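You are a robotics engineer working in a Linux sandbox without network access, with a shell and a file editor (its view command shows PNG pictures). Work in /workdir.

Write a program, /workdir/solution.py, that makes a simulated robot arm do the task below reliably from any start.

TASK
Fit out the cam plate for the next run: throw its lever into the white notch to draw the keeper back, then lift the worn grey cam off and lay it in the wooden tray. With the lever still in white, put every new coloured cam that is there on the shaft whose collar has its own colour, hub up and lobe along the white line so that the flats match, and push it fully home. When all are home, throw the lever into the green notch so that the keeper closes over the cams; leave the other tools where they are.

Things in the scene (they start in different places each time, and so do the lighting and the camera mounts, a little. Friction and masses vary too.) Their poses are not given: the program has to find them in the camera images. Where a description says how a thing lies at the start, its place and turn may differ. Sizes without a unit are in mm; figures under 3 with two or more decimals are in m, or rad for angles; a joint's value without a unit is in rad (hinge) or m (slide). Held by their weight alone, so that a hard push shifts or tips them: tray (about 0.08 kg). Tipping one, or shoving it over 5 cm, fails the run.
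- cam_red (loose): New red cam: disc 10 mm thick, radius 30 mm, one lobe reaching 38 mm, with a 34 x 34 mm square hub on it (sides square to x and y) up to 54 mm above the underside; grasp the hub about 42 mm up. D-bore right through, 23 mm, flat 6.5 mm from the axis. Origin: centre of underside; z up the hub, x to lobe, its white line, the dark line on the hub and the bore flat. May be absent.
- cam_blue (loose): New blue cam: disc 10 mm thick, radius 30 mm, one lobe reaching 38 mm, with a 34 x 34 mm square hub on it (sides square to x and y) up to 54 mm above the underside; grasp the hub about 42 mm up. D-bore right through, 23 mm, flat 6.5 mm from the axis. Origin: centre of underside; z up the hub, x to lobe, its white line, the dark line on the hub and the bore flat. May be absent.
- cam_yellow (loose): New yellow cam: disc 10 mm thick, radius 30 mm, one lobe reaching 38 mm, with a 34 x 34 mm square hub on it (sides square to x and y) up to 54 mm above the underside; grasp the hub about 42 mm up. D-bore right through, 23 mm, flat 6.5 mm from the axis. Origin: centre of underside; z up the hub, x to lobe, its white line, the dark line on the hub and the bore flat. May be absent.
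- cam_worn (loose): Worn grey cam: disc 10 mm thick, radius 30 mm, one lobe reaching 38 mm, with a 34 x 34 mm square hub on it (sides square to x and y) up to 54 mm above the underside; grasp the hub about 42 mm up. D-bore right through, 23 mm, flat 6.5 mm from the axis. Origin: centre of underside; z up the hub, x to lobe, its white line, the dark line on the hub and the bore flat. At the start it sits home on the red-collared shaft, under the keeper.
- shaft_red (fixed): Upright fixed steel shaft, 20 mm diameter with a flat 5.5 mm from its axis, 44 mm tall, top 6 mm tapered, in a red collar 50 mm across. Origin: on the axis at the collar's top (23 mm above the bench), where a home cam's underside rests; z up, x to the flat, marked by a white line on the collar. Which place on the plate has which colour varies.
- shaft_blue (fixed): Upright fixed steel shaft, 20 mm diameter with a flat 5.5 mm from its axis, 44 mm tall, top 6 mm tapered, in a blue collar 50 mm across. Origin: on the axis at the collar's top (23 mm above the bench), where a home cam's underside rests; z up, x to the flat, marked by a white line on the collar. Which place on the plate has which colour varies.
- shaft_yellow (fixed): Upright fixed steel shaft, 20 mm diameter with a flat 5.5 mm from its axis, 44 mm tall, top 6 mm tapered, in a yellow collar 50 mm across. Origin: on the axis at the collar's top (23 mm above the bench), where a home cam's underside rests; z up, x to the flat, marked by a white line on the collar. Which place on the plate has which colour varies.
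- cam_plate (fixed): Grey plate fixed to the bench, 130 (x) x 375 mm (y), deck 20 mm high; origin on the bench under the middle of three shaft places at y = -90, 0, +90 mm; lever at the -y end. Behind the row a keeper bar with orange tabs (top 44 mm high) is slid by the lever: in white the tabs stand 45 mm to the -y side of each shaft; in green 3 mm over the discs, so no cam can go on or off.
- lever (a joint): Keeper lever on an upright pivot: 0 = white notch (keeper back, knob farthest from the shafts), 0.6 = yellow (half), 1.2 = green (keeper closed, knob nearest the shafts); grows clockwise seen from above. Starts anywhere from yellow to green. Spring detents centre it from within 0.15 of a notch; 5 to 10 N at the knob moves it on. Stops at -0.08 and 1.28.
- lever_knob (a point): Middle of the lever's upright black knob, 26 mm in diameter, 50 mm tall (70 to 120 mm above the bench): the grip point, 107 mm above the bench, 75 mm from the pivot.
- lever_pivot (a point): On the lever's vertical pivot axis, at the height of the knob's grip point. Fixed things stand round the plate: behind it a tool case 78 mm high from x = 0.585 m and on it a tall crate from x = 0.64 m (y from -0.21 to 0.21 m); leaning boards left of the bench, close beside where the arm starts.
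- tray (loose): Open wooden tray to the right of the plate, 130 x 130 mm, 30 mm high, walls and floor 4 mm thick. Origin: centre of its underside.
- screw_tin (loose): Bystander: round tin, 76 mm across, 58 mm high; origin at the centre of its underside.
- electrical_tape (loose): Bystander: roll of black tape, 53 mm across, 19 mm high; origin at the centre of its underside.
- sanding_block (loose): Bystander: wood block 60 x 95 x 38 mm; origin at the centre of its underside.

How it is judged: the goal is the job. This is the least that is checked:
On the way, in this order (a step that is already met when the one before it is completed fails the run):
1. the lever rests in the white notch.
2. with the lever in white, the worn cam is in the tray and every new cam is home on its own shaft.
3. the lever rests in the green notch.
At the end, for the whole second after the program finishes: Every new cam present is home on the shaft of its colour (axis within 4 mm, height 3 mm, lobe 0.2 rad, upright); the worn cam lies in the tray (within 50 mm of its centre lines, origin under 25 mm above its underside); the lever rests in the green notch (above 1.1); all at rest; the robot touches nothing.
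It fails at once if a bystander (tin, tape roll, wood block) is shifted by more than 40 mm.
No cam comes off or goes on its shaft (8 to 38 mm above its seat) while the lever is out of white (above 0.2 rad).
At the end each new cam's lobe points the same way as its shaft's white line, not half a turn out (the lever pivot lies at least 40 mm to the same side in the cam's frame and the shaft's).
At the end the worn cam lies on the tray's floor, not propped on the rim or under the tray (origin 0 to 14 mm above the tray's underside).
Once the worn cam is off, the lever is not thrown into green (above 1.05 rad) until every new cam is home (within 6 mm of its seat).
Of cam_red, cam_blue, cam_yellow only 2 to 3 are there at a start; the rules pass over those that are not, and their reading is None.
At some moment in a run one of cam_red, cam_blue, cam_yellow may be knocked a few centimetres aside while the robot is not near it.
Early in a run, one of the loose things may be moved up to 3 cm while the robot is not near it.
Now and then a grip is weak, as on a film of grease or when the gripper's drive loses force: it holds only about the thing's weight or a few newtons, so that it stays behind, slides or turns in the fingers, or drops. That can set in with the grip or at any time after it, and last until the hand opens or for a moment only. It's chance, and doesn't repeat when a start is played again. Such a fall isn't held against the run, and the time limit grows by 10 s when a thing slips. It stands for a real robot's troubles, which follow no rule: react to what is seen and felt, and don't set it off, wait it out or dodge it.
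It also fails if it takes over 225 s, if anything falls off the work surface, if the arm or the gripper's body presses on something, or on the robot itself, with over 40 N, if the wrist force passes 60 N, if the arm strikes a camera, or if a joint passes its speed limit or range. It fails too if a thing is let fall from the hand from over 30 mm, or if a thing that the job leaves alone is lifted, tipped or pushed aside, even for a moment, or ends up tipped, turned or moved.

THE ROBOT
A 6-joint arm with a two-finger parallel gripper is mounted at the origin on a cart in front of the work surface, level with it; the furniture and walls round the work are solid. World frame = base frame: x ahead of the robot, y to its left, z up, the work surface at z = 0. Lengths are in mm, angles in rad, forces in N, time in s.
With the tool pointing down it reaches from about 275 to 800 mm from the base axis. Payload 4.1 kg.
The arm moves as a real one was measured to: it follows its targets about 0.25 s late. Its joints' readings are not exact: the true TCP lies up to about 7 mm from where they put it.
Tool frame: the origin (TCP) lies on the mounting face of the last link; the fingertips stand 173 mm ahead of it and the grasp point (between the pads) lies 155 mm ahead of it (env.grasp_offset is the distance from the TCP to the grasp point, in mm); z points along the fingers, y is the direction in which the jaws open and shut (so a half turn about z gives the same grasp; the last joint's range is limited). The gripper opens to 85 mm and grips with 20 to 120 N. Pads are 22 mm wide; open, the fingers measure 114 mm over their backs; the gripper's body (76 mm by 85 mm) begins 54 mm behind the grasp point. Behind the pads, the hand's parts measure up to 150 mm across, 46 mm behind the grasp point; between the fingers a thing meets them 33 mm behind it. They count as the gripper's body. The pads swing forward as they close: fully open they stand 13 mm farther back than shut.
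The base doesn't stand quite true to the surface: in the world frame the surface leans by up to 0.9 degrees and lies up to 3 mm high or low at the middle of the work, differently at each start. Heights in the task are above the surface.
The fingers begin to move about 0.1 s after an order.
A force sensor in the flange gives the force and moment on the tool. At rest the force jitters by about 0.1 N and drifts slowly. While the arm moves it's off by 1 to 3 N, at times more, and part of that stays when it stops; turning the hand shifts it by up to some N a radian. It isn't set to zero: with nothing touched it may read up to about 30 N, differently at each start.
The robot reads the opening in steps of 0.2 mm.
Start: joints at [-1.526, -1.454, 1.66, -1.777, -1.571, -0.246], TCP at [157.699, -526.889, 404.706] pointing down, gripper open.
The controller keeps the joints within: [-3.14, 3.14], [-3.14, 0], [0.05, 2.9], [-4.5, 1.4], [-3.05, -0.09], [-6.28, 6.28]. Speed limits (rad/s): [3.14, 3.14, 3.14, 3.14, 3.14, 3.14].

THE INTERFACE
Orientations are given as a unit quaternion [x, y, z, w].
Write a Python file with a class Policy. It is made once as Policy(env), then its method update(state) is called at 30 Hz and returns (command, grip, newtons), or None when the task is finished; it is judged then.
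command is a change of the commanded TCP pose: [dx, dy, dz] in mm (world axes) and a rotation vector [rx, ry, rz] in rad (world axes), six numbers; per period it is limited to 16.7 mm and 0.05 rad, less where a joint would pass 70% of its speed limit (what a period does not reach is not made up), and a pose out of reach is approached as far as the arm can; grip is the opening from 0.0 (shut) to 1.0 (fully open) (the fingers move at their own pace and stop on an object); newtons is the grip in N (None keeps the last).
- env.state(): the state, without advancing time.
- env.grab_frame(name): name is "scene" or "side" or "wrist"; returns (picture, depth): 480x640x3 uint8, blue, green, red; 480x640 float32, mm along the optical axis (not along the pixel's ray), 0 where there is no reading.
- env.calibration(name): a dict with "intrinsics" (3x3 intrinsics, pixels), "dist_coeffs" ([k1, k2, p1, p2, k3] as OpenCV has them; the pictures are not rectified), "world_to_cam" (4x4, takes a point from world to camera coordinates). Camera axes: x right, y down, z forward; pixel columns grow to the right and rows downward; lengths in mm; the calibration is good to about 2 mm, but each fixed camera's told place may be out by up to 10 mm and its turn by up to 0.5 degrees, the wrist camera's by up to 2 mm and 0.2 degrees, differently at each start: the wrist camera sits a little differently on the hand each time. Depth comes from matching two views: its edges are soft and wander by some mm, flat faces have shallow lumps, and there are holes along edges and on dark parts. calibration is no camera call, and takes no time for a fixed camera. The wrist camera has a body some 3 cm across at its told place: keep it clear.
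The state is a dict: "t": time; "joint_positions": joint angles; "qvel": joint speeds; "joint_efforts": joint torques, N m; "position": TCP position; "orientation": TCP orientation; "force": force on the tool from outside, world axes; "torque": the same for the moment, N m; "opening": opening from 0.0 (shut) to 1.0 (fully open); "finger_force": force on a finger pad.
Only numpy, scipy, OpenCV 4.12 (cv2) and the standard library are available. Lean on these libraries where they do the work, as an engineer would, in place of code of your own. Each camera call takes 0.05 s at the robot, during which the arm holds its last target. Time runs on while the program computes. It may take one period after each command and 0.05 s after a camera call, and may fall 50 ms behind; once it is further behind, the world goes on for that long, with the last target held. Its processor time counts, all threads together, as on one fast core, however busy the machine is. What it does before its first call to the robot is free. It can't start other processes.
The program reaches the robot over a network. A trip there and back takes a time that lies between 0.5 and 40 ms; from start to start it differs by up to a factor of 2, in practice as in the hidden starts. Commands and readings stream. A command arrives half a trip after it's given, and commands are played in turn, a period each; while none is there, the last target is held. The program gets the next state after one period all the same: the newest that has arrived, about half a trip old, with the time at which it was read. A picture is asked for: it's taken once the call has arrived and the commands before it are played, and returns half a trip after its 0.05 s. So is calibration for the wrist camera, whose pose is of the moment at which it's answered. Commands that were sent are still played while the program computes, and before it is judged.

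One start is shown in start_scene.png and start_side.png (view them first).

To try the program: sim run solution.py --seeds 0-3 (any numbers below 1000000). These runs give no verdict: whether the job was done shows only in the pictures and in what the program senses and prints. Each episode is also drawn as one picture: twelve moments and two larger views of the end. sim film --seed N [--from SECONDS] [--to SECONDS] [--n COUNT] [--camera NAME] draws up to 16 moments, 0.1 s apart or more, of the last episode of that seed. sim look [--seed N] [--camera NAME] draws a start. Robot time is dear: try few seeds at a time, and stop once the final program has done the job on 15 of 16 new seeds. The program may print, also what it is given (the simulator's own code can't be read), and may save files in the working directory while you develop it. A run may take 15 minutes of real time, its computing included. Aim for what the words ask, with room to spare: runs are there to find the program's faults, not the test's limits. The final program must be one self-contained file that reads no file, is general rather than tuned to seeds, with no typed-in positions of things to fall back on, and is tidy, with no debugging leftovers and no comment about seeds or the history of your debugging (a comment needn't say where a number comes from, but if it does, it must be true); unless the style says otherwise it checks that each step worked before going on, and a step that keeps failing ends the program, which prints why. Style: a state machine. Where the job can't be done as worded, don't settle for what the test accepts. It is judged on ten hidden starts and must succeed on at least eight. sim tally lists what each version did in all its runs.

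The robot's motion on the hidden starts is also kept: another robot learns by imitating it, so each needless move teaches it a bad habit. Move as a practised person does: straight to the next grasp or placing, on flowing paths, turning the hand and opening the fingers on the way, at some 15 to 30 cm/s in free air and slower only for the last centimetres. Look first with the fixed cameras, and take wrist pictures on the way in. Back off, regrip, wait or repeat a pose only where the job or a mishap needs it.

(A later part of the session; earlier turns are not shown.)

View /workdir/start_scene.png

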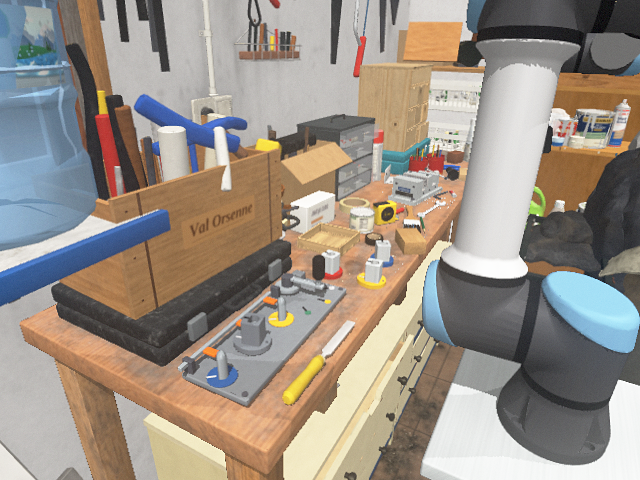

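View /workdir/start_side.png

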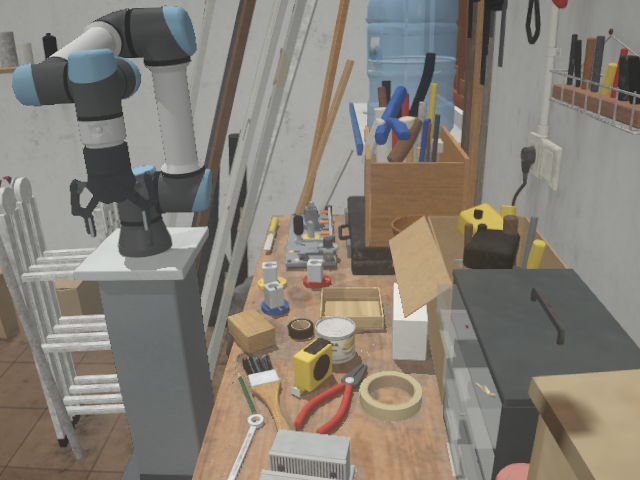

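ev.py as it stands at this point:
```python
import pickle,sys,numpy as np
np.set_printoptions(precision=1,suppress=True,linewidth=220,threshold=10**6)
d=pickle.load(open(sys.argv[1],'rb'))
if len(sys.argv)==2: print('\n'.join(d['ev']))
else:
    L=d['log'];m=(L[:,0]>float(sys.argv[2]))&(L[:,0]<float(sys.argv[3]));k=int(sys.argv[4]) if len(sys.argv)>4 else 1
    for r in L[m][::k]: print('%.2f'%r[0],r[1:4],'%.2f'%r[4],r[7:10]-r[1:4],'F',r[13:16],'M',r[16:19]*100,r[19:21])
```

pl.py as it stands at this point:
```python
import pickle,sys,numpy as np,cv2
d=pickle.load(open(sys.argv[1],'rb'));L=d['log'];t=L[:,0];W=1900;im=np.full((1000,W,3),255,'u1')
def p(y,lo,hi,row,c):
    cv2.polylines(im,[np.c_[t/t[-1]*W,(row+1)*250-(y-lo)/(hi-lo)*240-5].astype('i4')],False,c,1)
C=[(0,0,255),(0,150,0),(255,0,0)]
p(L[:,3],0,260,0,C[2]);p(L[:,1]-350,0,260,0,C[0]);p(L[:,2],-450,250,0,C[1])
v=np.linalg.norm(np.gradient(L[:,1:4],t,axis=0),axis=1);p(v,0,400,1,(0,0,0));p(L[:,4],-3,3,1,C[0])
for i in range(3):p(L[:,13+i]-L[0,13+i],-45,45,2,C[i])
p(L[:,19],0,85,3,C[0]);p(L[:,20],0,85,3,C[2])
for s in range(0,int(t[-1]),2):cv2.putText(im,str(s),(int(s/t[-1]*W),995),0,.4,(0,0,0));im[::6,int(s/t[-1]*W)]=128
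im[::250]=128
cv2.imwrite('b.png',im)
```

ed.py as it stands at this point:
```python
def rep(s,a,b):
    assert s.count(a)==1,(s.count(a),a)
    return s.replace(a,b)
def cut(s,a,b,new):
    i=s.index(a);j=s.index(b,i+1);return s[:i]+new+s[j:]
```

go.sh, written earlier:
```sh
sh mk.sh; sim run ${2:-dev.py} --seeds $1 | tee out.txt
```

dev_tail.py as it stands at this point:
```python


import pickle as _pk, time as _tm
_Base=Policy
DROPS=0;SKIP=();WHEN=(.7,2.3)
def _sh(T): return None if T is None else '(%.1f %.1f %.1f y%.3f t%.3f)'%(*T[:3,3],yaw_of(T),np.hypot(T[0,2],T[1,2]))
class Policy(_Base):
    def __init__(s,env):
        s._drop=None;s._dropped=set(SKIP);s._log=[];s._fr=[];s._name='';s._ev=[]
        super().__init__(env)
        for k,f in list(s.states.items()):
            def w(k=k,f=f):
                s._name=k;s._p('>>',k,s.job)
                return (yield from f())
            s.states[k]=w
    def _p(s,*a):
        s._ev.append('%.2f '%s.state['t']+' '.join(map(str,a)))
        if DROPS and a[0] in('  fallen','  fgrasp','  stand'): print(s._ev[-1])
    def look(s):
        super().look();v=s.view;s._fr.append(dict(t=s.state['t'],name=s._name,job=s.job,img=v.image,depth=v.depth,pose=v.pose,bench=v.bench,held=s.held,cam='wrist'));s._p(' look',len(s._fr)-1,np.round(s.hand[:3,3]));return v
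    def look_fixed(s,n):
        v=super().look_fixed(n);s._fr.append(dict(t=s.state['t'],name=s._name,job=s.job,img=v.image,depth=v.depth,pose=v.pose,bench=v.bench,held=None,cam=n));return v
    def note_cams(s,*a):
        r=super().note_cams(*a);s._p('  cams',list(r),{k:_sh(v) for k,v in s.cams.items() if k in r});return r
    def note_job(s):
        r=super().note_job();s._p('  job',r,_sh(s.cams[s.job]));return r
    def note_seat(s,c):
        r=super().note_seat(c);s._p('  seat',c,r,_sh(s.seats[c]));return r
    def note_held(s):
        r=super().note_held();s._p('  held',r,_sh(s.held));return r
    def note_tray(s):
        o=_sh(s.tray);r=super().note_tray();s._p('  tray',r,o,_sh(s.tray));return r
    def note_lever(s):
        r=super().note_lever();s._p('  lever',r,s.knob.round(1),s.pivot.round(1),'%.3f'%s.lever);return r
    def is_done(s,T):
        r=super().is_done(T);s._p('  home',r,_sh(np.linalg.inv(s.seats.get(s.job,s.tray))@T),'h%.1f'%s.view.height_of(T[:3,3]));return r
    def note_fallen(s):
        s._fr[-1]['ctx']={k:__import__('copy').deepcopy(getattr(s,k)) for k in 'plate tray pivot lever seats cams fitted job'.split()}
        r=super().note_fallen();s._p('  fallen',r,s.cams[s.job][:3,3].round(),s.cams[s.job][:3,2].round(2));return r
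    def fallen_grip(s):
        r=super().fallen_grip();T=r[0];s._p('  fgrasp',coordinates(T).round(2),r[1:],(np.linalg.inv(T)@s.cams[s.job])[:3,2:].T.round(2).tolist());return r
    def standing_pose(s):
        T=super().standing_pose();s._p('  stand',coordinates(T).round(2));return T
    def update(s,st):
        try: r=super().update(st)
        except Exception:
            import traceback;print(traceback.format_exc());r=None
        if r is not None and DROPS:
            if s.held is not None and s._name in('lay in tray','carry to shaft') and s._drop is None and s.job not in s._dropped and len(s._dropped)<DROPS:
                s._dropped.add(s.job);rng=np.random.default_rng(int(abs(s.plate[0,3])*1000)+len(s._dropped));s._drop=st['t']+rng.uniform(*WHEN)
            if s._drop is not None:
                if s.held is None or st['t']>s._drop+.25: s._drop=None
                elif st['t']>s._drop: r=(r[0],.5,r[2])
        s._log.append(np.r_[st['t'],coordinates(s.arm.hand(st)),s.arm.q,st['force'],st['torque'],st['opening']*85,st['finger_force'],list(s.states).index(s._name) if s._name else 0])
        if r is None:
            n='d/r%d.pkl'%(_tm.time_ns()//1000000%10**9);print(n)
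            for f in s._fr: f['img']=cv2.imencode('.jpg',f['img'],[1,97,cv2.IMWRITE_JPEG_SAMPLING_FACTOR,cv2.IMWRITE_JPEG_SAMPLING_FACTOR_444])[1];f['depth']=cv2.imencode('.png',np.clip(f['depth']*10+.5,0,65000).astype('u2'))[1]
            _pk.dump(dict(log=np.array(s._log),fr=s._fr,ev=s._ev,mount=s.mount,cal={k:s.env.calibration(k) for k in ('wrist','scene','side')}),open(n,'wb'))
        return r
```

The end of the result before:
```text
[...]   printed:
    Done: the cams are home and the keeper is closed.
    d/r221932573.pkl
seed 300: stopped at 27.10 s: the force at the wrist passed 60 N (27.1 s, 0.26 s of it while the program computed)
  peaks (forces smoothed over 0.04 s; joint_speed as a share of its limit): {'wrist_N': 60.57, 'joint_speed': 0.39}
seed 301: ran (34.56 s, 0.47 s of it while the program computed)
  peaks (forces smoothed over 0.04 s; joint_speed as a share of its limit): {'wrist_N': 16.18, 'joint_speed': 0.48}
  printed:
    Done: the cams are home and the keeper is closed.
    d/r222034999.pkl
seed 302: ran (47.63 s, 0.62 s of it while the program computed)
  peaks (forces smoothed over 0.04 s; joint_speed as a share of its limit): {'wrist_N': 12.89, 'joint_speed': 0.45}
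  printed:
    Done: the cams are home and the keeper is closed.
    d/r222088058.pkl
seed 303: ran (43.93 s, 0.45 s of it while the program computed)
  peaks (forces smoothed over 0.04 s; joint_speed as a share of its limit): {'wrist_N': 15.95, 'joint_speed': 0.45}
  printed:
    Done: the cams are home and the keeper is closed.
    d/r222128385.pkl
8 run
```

```bash
cd /workdir; sim film --seed 300 --from 23.3 --to 27.1 --n 16 --camera wrist; python3 ev.py d/r221985432.pkl | grep -E '^(1[5-9]|2[0-9]|3[0-3])\.'; python3 pl.py d/r222088058.pkl;  python3 ev.py d/r222088058.pkl | grep -vE 'seat|lever|tray'
```

View /workdir/pics/part_9_300.png

View /workdir/b.png

```text
picture: /workdir/pics/part_9_300.png
15.29  look 14 [ 490. -281.  114.]
15.29   cams ['blue'] {'blue': '(594.5 -293.8 3.1 y0.321 t0.010)'}
15.29   job True (594.5 -293.8 3.1 y0.321 t0.010)
17.93  look 15 [ 568. -290.  114.]
17.93   job True (593.8 -294.0 3.4 y0.323 t0.010)
19.57 >> carry to shaft blue
20.23  look 16 [ 595. -295.  105.]
20.23   held True (-1.3 -0.6 -42.5 y-3.133 t0.006)
22.74  look 17 [541. 195. 142.]
22.74   held True (-1.3 -0.6 -42.5 y-3.131 t0.004)
22.74   seat blue True (491.1 201.7 30.2 y-0.023 t0.002)
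22.74 >> push home blue
25.27  look 18 [490. 201.  72.]
25.27   job True (491.6 201.5 30.1 y-0.016 t0.003)
25.27   home True (0.5 -0.2 -0.0 y0.007 t0.005) h22.9
25.27 >> next cam blue
25.27 >> pick red
29.38  look 19 [ 451. -327.  157.]
29.38   cams [] {}
29.38   job False (446.4 -392.9 2.2 y0.000 t0.009)
29.82  look 20 [ 447. -379.  115.]
29.82   cams [] {}
29.82   job False (446.4 -392.9 2.2 y0.000 t0.009)
30.02  look 21 [ 446. -390.   99.]
30.02   cams [] {}
30.02   job False (446.4 -392.9 2.2 y0.000 t0.009)
30.02 >> find cam red
30.93  look 22 [ 446. -393.  152.]
30.93   cams ['worn'] {}
32.69  look 23 [ 412. -393.  209.]
32.69   cams ['red', 'worn'] {'red': '(501.7 -431.1 2.9 y0.994 t0.010)'}
32.69   home False (138.7 -524.8 -27.3 y1.220 t0.009) h-0.2
32.69 >> pick red
32.77  look 24 [ 412. -393.  209.]
32.77   job True (502.0 -431.2 3.1 y0.995 t0.002)
33.83  look 25 [ 483. -423.  134.]
33.83   job True (502.3 -430.6 3.1 y0.990 t0.011)
0.15 >> survey worn
2.13  look 2 [ 336. -244.  250.]
2.13   cams ['blue', 'yellow'] {'blue': '(381.9 -370.4 3.8 y0.922 t0.013)', 'yellow': '(382.1 -262.9 2.7 y0.078 t0.013)'}
2.69  look 3 [ 398. -144.  222.]
2.93  look 4 [ 423. -105.  189.]
2.93   cams [] {}
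5.04  look 5 [ 459. -124.  111.]
5.04 >> next cam worn
5.04 >> pick worn
6.79  look 6 [469.  82. 156.]
6.79   job True (478.9 198.9 26.6 y0.272 t0.027)
7.28  look 7 [475. 176. 136.]
7.28   job True (478.6 198.4 26.7 y0.350 t0.018)
9.03  look 8 [478. 199. 130.]
9.03   held True (0.4 -1.0 -41.2 y-0.008 t0.003)
11.07  look 9 [ 517. -259.  182.]
11.10   cams [] {}
11.68  look 10 [ 565. -388.  158.]
11.68   held True (0.1 -1.2 -41.4 y-0.007 t0.002)
13.08  look 11 [ 576. -409.   51.]
13.08   job True (576.4 -410.1 9.6 y0.492 t0.005)
13.08   home True (-8.0 1.1 3.8 y0.394 t0.007) h3.0
13.08 >> next cam worn
13.08 >> pick red
15.23  look 12 [ 506. -286.  114.]
15.23   cams ['red'] {'red': '(499.6 -278.0 4.5 y0.097 t0.011)'}
15.23   job True (499.6 -278.0 4.5 y0.097 t0.011)
17.73 >> carry to shaft red
18.42  look 13 [ 500. -277.  108.]
18.42   held True (1.4 -1.0 -42.6 y-0.004 t0.001)
20.80  look 14 [458. 190. 138.]
20.80   held True (1.4 -1.2 -42.6 y-0.000 t0.003)
20.80 >> push home red
23.57  look 15 [476. 198.  64.]
23.57   job True (478.7 197.4 28.0 y0.352 t0.018)
23.57   home True (-0.0 0.2 0.1 y0.001 t0.003) h22.9
23.57 >> next cam red
23.57 >> pick yellow
26.18  look 16 [ 386. -246.  112.]
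26.18   cams ['yellow'] {'yellow': '(404.9 -264.9 3.5 y0.076 t0.008)'}
26.18   job True (404.9 -264.9 3.5 y0.076 t0.008)
27.80 >> carry to shaft yellow
28.48  look 17 [ 405. -264.  105.]
28.48   held True (0.6 -0.9 -42.9 y-0.000 t0.005)
30.18  look 18 [458.  22. 140.]
30.18   held True (0.6 -1.0 -42.8 y0.000 t0.003)
30.18 >> push home yellow
32.37  look 19 [477.  19.  70.]
32.37   job True (478.1 17.1 27.3 y-0.269 t0.013)
32.37   home True (0.4 0.0 -0.3 y0.007 t0.003) h22.8
32.37 >> next cam yellow
32.37 >> pick blue
34.54  look 20 [ 395. -321.  138.]
34.54   job True (384.3 -372.6 2.4 y0.933 t0.010)
34.83  look 21 [ 385. -360.  107.]
34.83   job True (384.8 -371.2 2.1 y0.924 t0.013)
35.83 >> carry to shaft blue
36.50  look 22 [ 384. -371.  104.]
36.50   held True (1.0 -0.8 -41.6 y-0.000 t0.004)
38.84  look 23 [461.  92. 139.]
38.84   held True (0.9 -1.2 -41.6 y0.000 t0.004)
38.84 >> push home blue
40.98  look 24 [477. 107.  69.]
40.98   job True (479.9 106.5 27.7 y0.767 t0.020)
40.98   home True (0.6 -0.3 -0.1 y0.009 t0.004) h22.9
40.98 >> next cam blue
42.33  look 25 [469. -39. 158.]
42.61  look 26 [465. -94. 158.]
45.29  look 27 [462. -40. 111.]
45.29 >> withdraw blue
```

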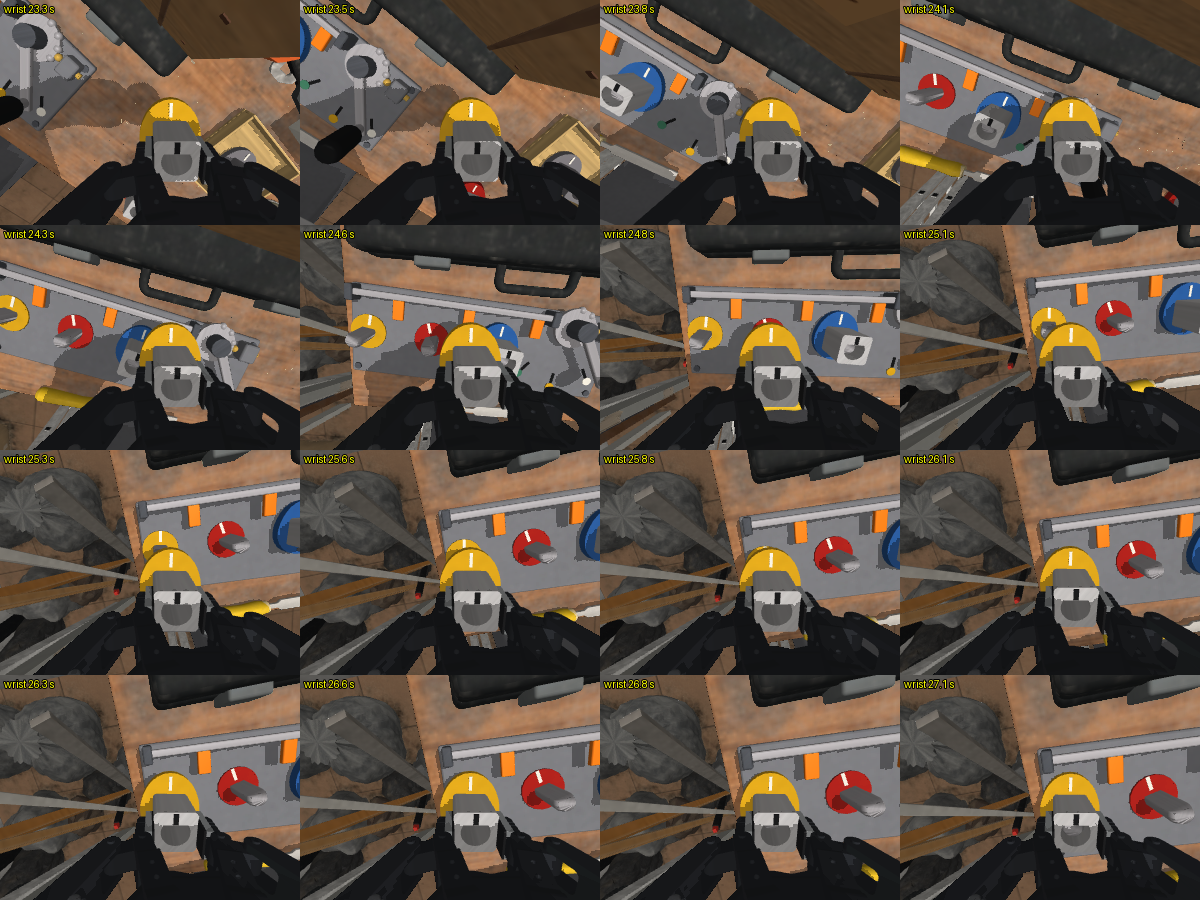

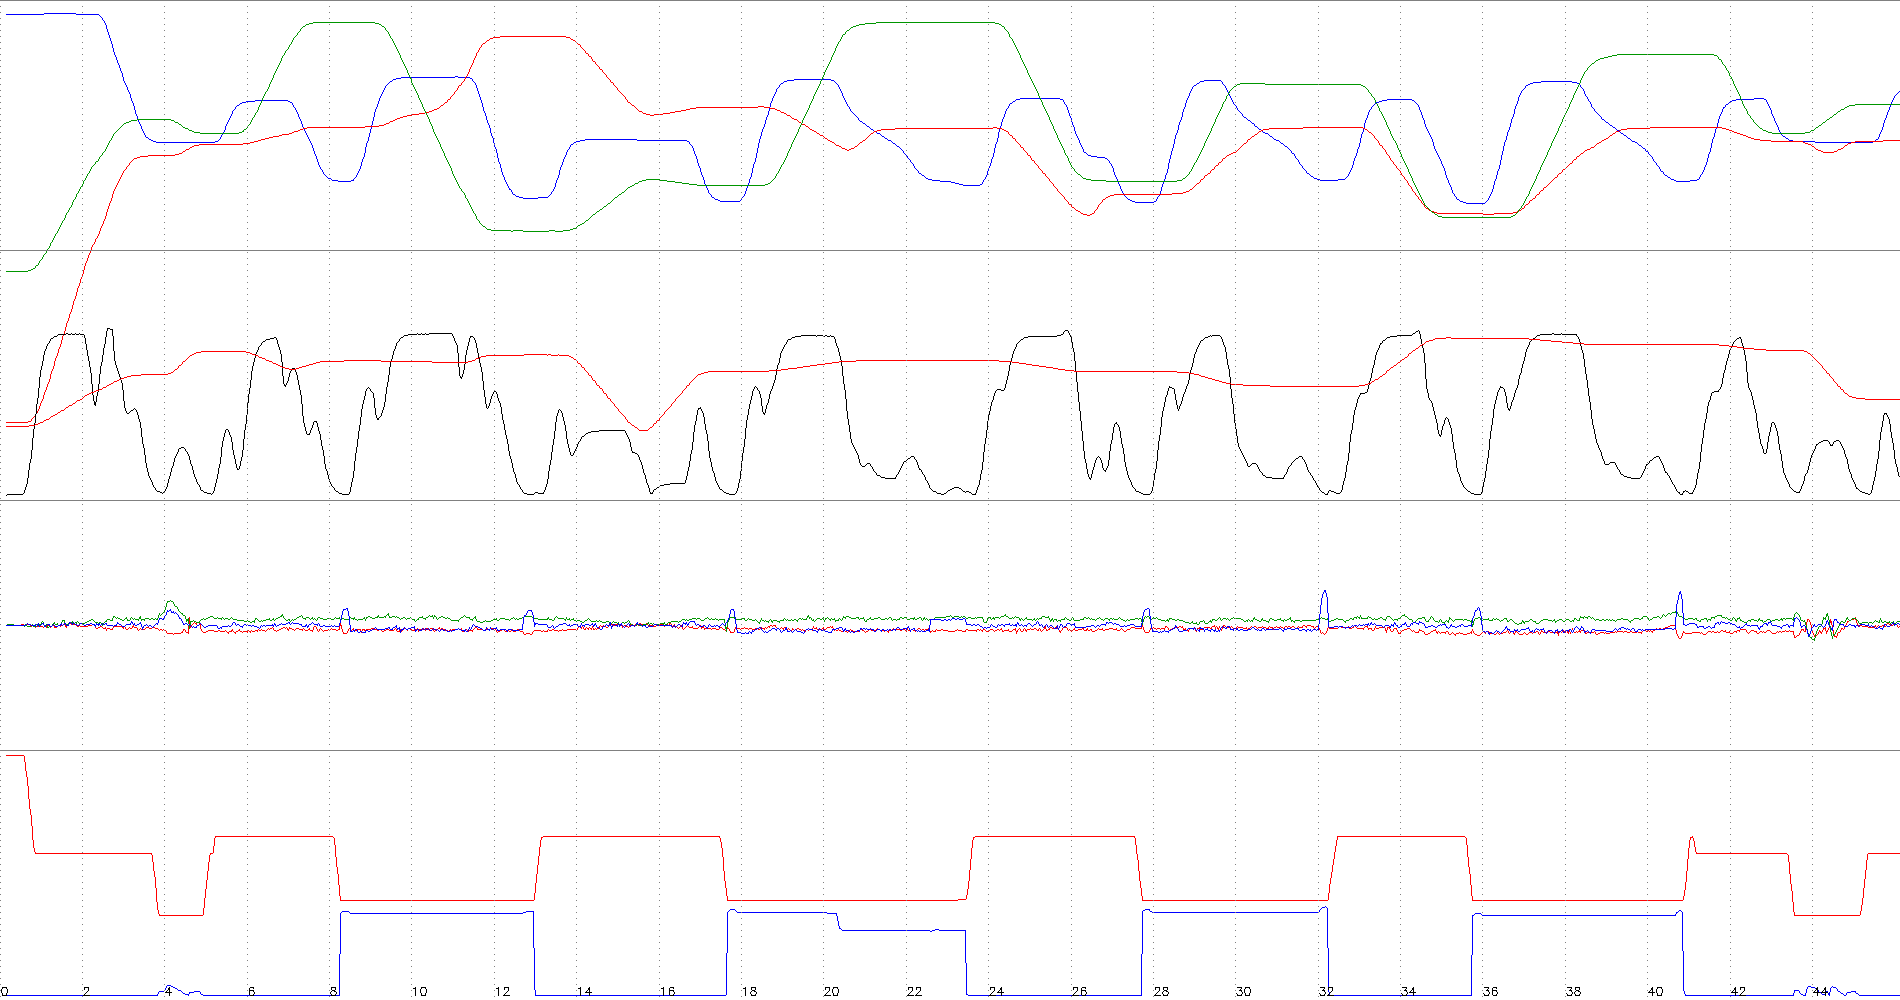

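```bash
cd /workdir; python3 - <<'E'
from ed import *
s=open('dev_tail.py').read()
s=rep(s,"        if r is None:\n","        hot=len(s._log)>9 and np.linalg.norm(s._log[-1][13:16]-s._log[-9][13:16])>24\n        if hot: print('hot',st['t'],s._name)\n        if r is None or hot and not s._hot:\n            s._hot=True\n")
s=rep(s,"s._drop=None;s._dropped","s._hot=False;s._drop=None;s._dropped")
s=rep(s,"for f in s._fr: f['img']=","for f in [f for f in s._fr if f['img'].ndim==3]: f['img']=")
s=rep(s,"cal={k:s.env.calibration(k) for k in ('wrist','scene','side')}","cal=s._cal")
s=rep(s,"        super().__init__(env)\n","        super().__init__(env);s._cal={k:env.calibration(k) for k in ('wrist','scene','side')}\n")
open('dev_tail.py','w').write(s)
E
sh go.sh 300;f=$(grep -o 'd/r.*pkl' out.txt | tail -1); python3 ev.py $f | grep -E '^(1[5-9]|2[0-9])\.'; python3 ev.py $f 25.5 27.8
```

```text
seed 300: ran (43.07 s, 0.43 s of it while the program computed)
  peaks (forces smoothed over 0.04 s; joint_speed as a share of its limit): {'wrist_N': 21.73, 'joint_speed': 0.45}
  printed:
    hot 7.6167 pick
    d/r222231633.pkl
    hot 7.8833 lay in tray
    Done: the cams are home and the keeper is closed.
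    d/r222345252.pkl
seed 300 drawn, picture: /workdir/pics/film_88_300.png
1 run
15.45  look 13 [ 471. -218.  105.]
15.45   held True (0.5 -2.0 -42.1 y0.002 t0.002)
17.11  look 14 [456.  21. 141.]
17.11   held True (0.6 -2.0 -42.0 y0.000 t0.001)
17.11   seat blue True (476.7 20.2 27.2 y-0.108 t0.014)
17.11 >> push home blue
19.24  look 15 [476.  23.  69.]
19.24   job True (476.6 20.4 27.1 y-0.082 t0.009)
19.24   home True (-0.1 0.1 -0.1 y0.027 t0.006) h23.2
19.24 >> next cam blue
19.24 >> pick yellow
21.17  look 16 [ 546. -259.  122.]
21.17   job True (552.2 -279.6 5.7 y0.789 t0.015)
22.30 >> carry to shaft yellow
22.97  look 17 [ 552. -279.  104.]
22.97   held True (-0.0 -1.7 -43.7 y0.003 t0.005)
25.47  look 18 [467. 204. 137.]
25.47   held True (0.1 -2.0 -43.6 y0.005 t0.003)
25.47   seat yellow True (487.6 200.8 27.4 y-0.174 t0.014)
25.47 >> push home yellow
27.53  look 19 [487. 203.  71.]
27.53   job True (488.0 201.2 27.7 y-0.171 t0.011)
27.53   home True (0.3 0.4 0.3 y0.003 t0.005) h23.1
27.53 >> next cam yellow
27.53 >> pick red
25.53 [470.1 204.6 135. ] -0.21 [11.3 -0.3 -8.3] F [-4.1  1.9 -1.5] M [ 3.3 -9.3 11.6] [33.4 28.5]
25.57 [471.3 204.7 134.1] -0.21 [11.9 -0.7 -8.6] F [-4.6  1.9 -0.8] M [ 4.4 -6.4 12.8] [33.4 28.5]
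25.60 [472.4 204.8 133.2] -0.21 [12.5 -1.  -8.9] F [-4.5  2.1 -1.1] M [ 2.3 -5.8 12.5] [33.4 28.5]
25.63 [473.7 204.8 132.3] -0.21 [12.4 -1.1 -9.3] F [-4.7  1.4 -1.1] M [ 3.7 -4.5 12.6] [33.4 28.5]
25.67 [475.  204.7 131.3] -0.21 [11.7 -1.2 -9.7] F [-4.8  1.2 -0.8] M [ 5.  -5.5 13. ] [33.4 28.5]
25.70 [476.4 204.7 130.3] -0.21 [10.3 -1.1 -9.6] F [-4.8  1.4 -0.8] M [ 4.2 -4.5 12.3] [33.4 28.5]
25.73 [477.8 204.6 129.3] -0.20 [ 8.9 -1.  -9.4] F [-5.   1.3 -0.8] M [ 4.5 -6.4 13.6] [33.4 28.5]
25.77 [479.2 204.4 128.2] -0.20 [ 7.5 -0.9 -9.2] F [-4.8  2.3 -0.6] M [ 2.9 -8.  13.1] [33.4 28.5]
25.80 [480.6 204.3 127. ] -0.20 [ 6.1 -0.8 -9. ] F [-4.6  1.9 -1.1] M [ 2.  -9.4 12.7] [33.4 28.5]
25.83 [481.7 204.1 125.9] -0.19 [ 5.  -0.6 -8.8] F [-4.4  1.9 -1.2] M [  1.6 -10.1  13.4] [33.4 28.5]
25.87 [482.7 204.  124.8] -0.19 [ 4.  -0.5 -8.6] F [-4.2  1.7 -0.8] M [ 2.3 -9.  12.1] [33.4 28.5]
25.90 [483.6 203.9 123.7] -0.19 [ 3.2 -0.4 -8.4] F [-4.3  1.3 -0.9] M [ 3.  -8.8 13. ] [33.4 28.5]
25.93 [484.2 203.8 122.7] -0.19 [ 2.5 -0.3 -8.3] F [-4.2  1.3 -0.9] M [ 1.6 -8.3 12.9] [33.4 28.5]
25.97 [484.8 203.7 121.7] -0.18 [ 2.  -0.3 -8.2] F [-4.3  1.2 -1.1] M [ 1.6 -8.1 12.6] [33.4 28.5]
26.00 [485.2 203.7 120.6] -0.18 [ 1.6 -0.2 -8. ] F [-5.2  1.5 -1.1] M [ 0.5 -8.6 14.8] [33.4 28.5]
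26.03 [485.5 203.6 119.7] -0.18 [ 1.3 -0.2 -8. ] F [-5.1  1.5 -1.1] M [ 0.5 -7.2 13.4] [33.4 28.5]
26.07 [485.8 203.6 118.7] -0.18 [ 1.  -0.1 -7.9] F [-4.6  1.6 -0.7] M [ 2.3 -6.5 12.5] [33.4 28.5]
26.10 [486.  203.6 117.7] -0.18 [ 0.8 -0.1 -7.8] F [-5.   1.6 -0.9] M [ 1.7 -6.7 13.5] [33.4 28.5]
26.13 [486.1 203.5 116.8] -0.18 [ 0.7 -0.1 -7.8] F [-5.   1.8 -0.6] M [ 2.7 -6.6 12.6] [33.4 28.5]
26.17 [486.3 203.5 115.9] -0.18 [ 0.5 -0.1 -7.8] F [-5.   2.1 -0.9] M [ 1.  -6.9 12.9] [33.4 28.5]
26.20 [486.4 203.5 114.9] -0.18 [ 0.5 -0.1 -7.8] F [-4.8  1.7 -0.3] M [ 2.2 -5.8 13.3] [33.4 28.5]
26.23 [486.5 203.5 114. ] -0.18 [ 0.4 -0.1 -7.7] F [-4.8  1.7 -0.5] M [ 1.9 -6.6 11.7] [33.4 28.5]
26.27 [486.5 203.5 113.1] -0.18 [ 0.3 -0.1 -7.7] F [-4.7  1.2 -0.6] M [ 2.3 -5.9 12.3] [33.4 28.5]
26.30 [486.6 203.5 112.2] -0.18 [ 0.3 -0.1 -8.5] F [-4.5  1.3 -0.8] M [ 2.3 -5.8 12.2] [33.4 28.5]
26.33 [486.6 203.5 111.3] -0.18 [ 0.3 -0.1 -9.5] F [-4.9  1.7 -0.8] M [ 2.1 -5.6 12.6] [33.4 28.5]
26.37 [486.6 203.4 110.4] -0.18 [  0.3  -0.1 -10.8] F [-4.8  2.3 -0.9] M [ 1.  -4.9 11.5] [33.4 28.5]
26.40 [486.7 203.4 109.4] -0.18 [  0.3  -0.1 -12.1] F [-4.7  2.1 -0.2] M [ 2.4 -5.2 11.3] [33.4 28.5]
26.43 [486.7 203.4 108.5] -0.18 [  0.3  -0.1 -13.4] F [-4.9  1.5  0. ] M [ 3.5 -5.5 13.9] [33.4 28.5]
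26.47 [486.8 203.4 107.3] -0.18 [  0.2  -0.1 -14.5] F [-4.9  1.6 -0.3] M [ 2.6 -6.  13.3] [33.4 28.5]
26.50 [486.8 203.4 106.1] -0.18 [  0.2  -0.1 -15.5] F [-4.3  1.5 -0. ] M [ 3.5 -5.8 12.3] [33.4 28.5]
26.53 [486.8 203.4 104.6] -0.18 [  0.2  -0.1 -16.2] F [-4.2  1.7 -0. ] M [ 2.5 -5.  11.9] [33.4 28.5]
26.57 [486.9 203.4 103. ] -0.18 [  0.2  -0.1 -16.9] F [-4.3  2.3 -0.9] M [-0.1 -5.5 11.8] [33.4 28.5]
26.60 [486.8 203.4 101.3] -0.18 [  0.3  -0.1 -17.3] F [-4.5  1.5 -1. ] M [ 0.5 -4.9 12.2] [33.4 28.5]
26.63 [486.9 203.4  99.5] -0.18 [  0.2  -0.1 -17.8] F [-4.4  1.7 -0.5] M [ 1.9 -5.8 13. ] [33.4 28.5]
26.67 [486.9 203.3  97.6] -0.18 [  0.2  -0.1 -18.1] F [-4.7  1.8 -0.4] M [ 1.9 -6.  12.6] [33.4 28.5]
26.70 [487.  203.3  95.5] -0.18 [  0.2  -0.1 -18.3] F [-5.3  2.1 -0.6] M [ 2.2 -5.7 13.4] [33.4 28.5]
26.73 [487.  203.3  93.5] -0.18 [  0.2  -0.1 -18.1] F [-4.6  2.4 -0.6] M [ 1.5 -5.2 13.1] [33.4 28.5]
26.77 [487.  203.3  91.4] -0.18 [  0.2  -0.1 -17.5] F [-4.5  1.6 -1.2] M [ 1.6 -5.7 12.7] [33.4 28.5]
26.80 [487.  203.3  89.3] -0.18 [  0.2  -0.1 -16. ] F [-5.2  1.8 -1.3] M [ 0.7 -6.3 13.8] [33.4 28.5]
26.83 [487.1 203.3  87.2] -0.18 [  0.2  -0.1 -14.6] F [-4.6  1.7 -0.5] M [ 2.4 -5.6 12.2] [33.4 28.5]
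26.87 [487.1 203.3  85.1] -0.18 [  0.2  -0.1 -13.2] F [-4.7  1.9 -0.5] M [ 1.5 -5.5 11.9] [33.4 28.5]
26.90 [487.1 203.2  83.1] -0.18 [  0.2  -0.1 -11.8] F [-5.1  1.5 -0.6] M [ 3.1 -5.5 12.8] [33.4 28.5]
26.93 [487.1 203.2  81.2] -0.18 [  0.2  -0.1 -10.6] F [-5.1  1.4 -0.5] M [ 3.5 -5.4 13.2] [33.4 28.5]
26.97 [487.1 203.2  79.5] -0.18 [ 0.2 -0.1 -9.7] F [-4.5  2.2 -1. ] M [ 2.8 -5.8 12.2] [33.4 28.5]
27.00 [487.2 203.2  78. ] -0.18 [ 0.1 -0.1 -8.5] F [-5.   1.8 -1.1] M [ 1.7 -6.6 13. ] [33.4 28.5]
27.03 [487.1 203.2  76.7] -0.18 [ 0.1 -0.  -7.2] F [-4.4  1.2 -1.1] M [ 2.2 -4.8 11.7] [33.4 28.5]
27.07 [487.1 203.2  75.4] -0.18 [ 0.1 -0.  -5.9] F [-4.9  2.  -0.4] M [ 3.  -5.7 12.2] [33.4 28.5]
27.10 [487.1 203.2  74.3] -0.18 [ 0.1 -0.  -4.8] F [-4.9  1.9 -1. ] M [ 1.2 -6.  12.7] [33.4 28.5]
27.13 [487.1 203.1  73.4] -0.18 [ 0.1 -0.  -3.9] F [-4.8  2.  -0.9] M [ 1.4 -5.8 12.1] [33.4 28.5]
27.17 [487.1 203.1  72.5] -0.18 [ 0.1 -0.  -3. ] F [-5.   1.7 -1.3] M [ 1.3 -6.2 12.6] [33.4 28.5]
27.20 [487.1 203.1  71.9] -0.18 [ 0.1  0.  -2.3] F [-4.4  2.2 -1.1] M [ 0.7 -5.4 11.5] [33.4 28.5]
27.23 [487.1 203.1  71.3] -0.18 [ 0.1  0.  -1.8] F [-4.8  1.2  6.9] M [-11.9   6.8  12.9] [33.4 29.5]
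27.27 [487.4 203.2  71.2] -0.18 [-0.1 -0.   0.5] F [-7.1  1.5 12.1] M [-5.7 76.1 14. ] [33.4 30.1]
27.30 [487.6 203.2  71.2] -0.18 [-0.3 -0.1  0.5] F [-7.7  1.2 15.7] M [-9.7 96.4 13.8] [33.4 30.5]
27.33 [487.7 203.2  71.1] -0.18 [-0.5 -0.1  0.6] F [-7.7  1.3 17.6] M [-16.3 104.9  13.3] [33.4 30.7]
27.37 [487.8 203.2  71.2] -0.18 [-0.6 -0.1  0.5] F [-7.7  1.6 17.8] M [-14.5 109.3  13.5] [33.4 30.8]
27.40 [487.8 203.2  71.2] -0.18 [-0.6 -0.1  0.5] F [-6.3  1.9 13.5] M [-4.2 70.1 12.7] [33.4 30.3]
27.43 [487.7 203.2  71.2] -0.18 [-0.4 -0.1  0.5] F [-5.1  2.3  1. ] M [ 5.  -1.2 13.2] [34.8  0. ]
27.47 [487.4 203.2  71. ] -0.18 [-0.2 -0.   1.5] F [-5.   1.9  0.6] M [ 1.  -2.5 12.3] [39.2  0. ]
27.57 [487.3 203.1  71.2] -0.18 [-0.  -0.   2.9] F [-4.4  2.   1. ] M [ 1.3 -4.2 11.5] [54.  0.]
27.60 [487.3 203.1  71.3] -0.18 [-0.  -0.   5.1] F [-4.4  1.9  1.1] M [ 2.3 -5.1 11.7] [55.7  0. ]
27.63 [487.3 203.1  71.4] -0.18 [-0.  -0.   8.1] F [-4.4  1.8  0.8] M [ 1.8 -5.7 11.3] [56.  0.]
27.67 [487.3 203.1  71.6] -0.18 [ 0.   0.  11.8] F [-4.2  1.7  0.7] M [ 1.  -5.1 11.7] [56.  0.]
27.70 [487.2 203.1  71.9] -0.18 [ 0.   0.  16.1] F [-4.4  1.7  0.5] M [ 1.7 -5.9 11.3] [56.  0.]
27.73 [487.2 203.1  72.5] -0.18 [ 0.1  0.  21. ] F [-4.4  2.4  0.5] M [ 1.  -4.7 11.2] [56.  0.]
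27.77 [487.2 203.1  73.4] -0.18 [ 0.1  0.  26.2] F [-3.9  1.8  0.6] M [ 1.8 -4.7 11. ] [56.  0.]
```

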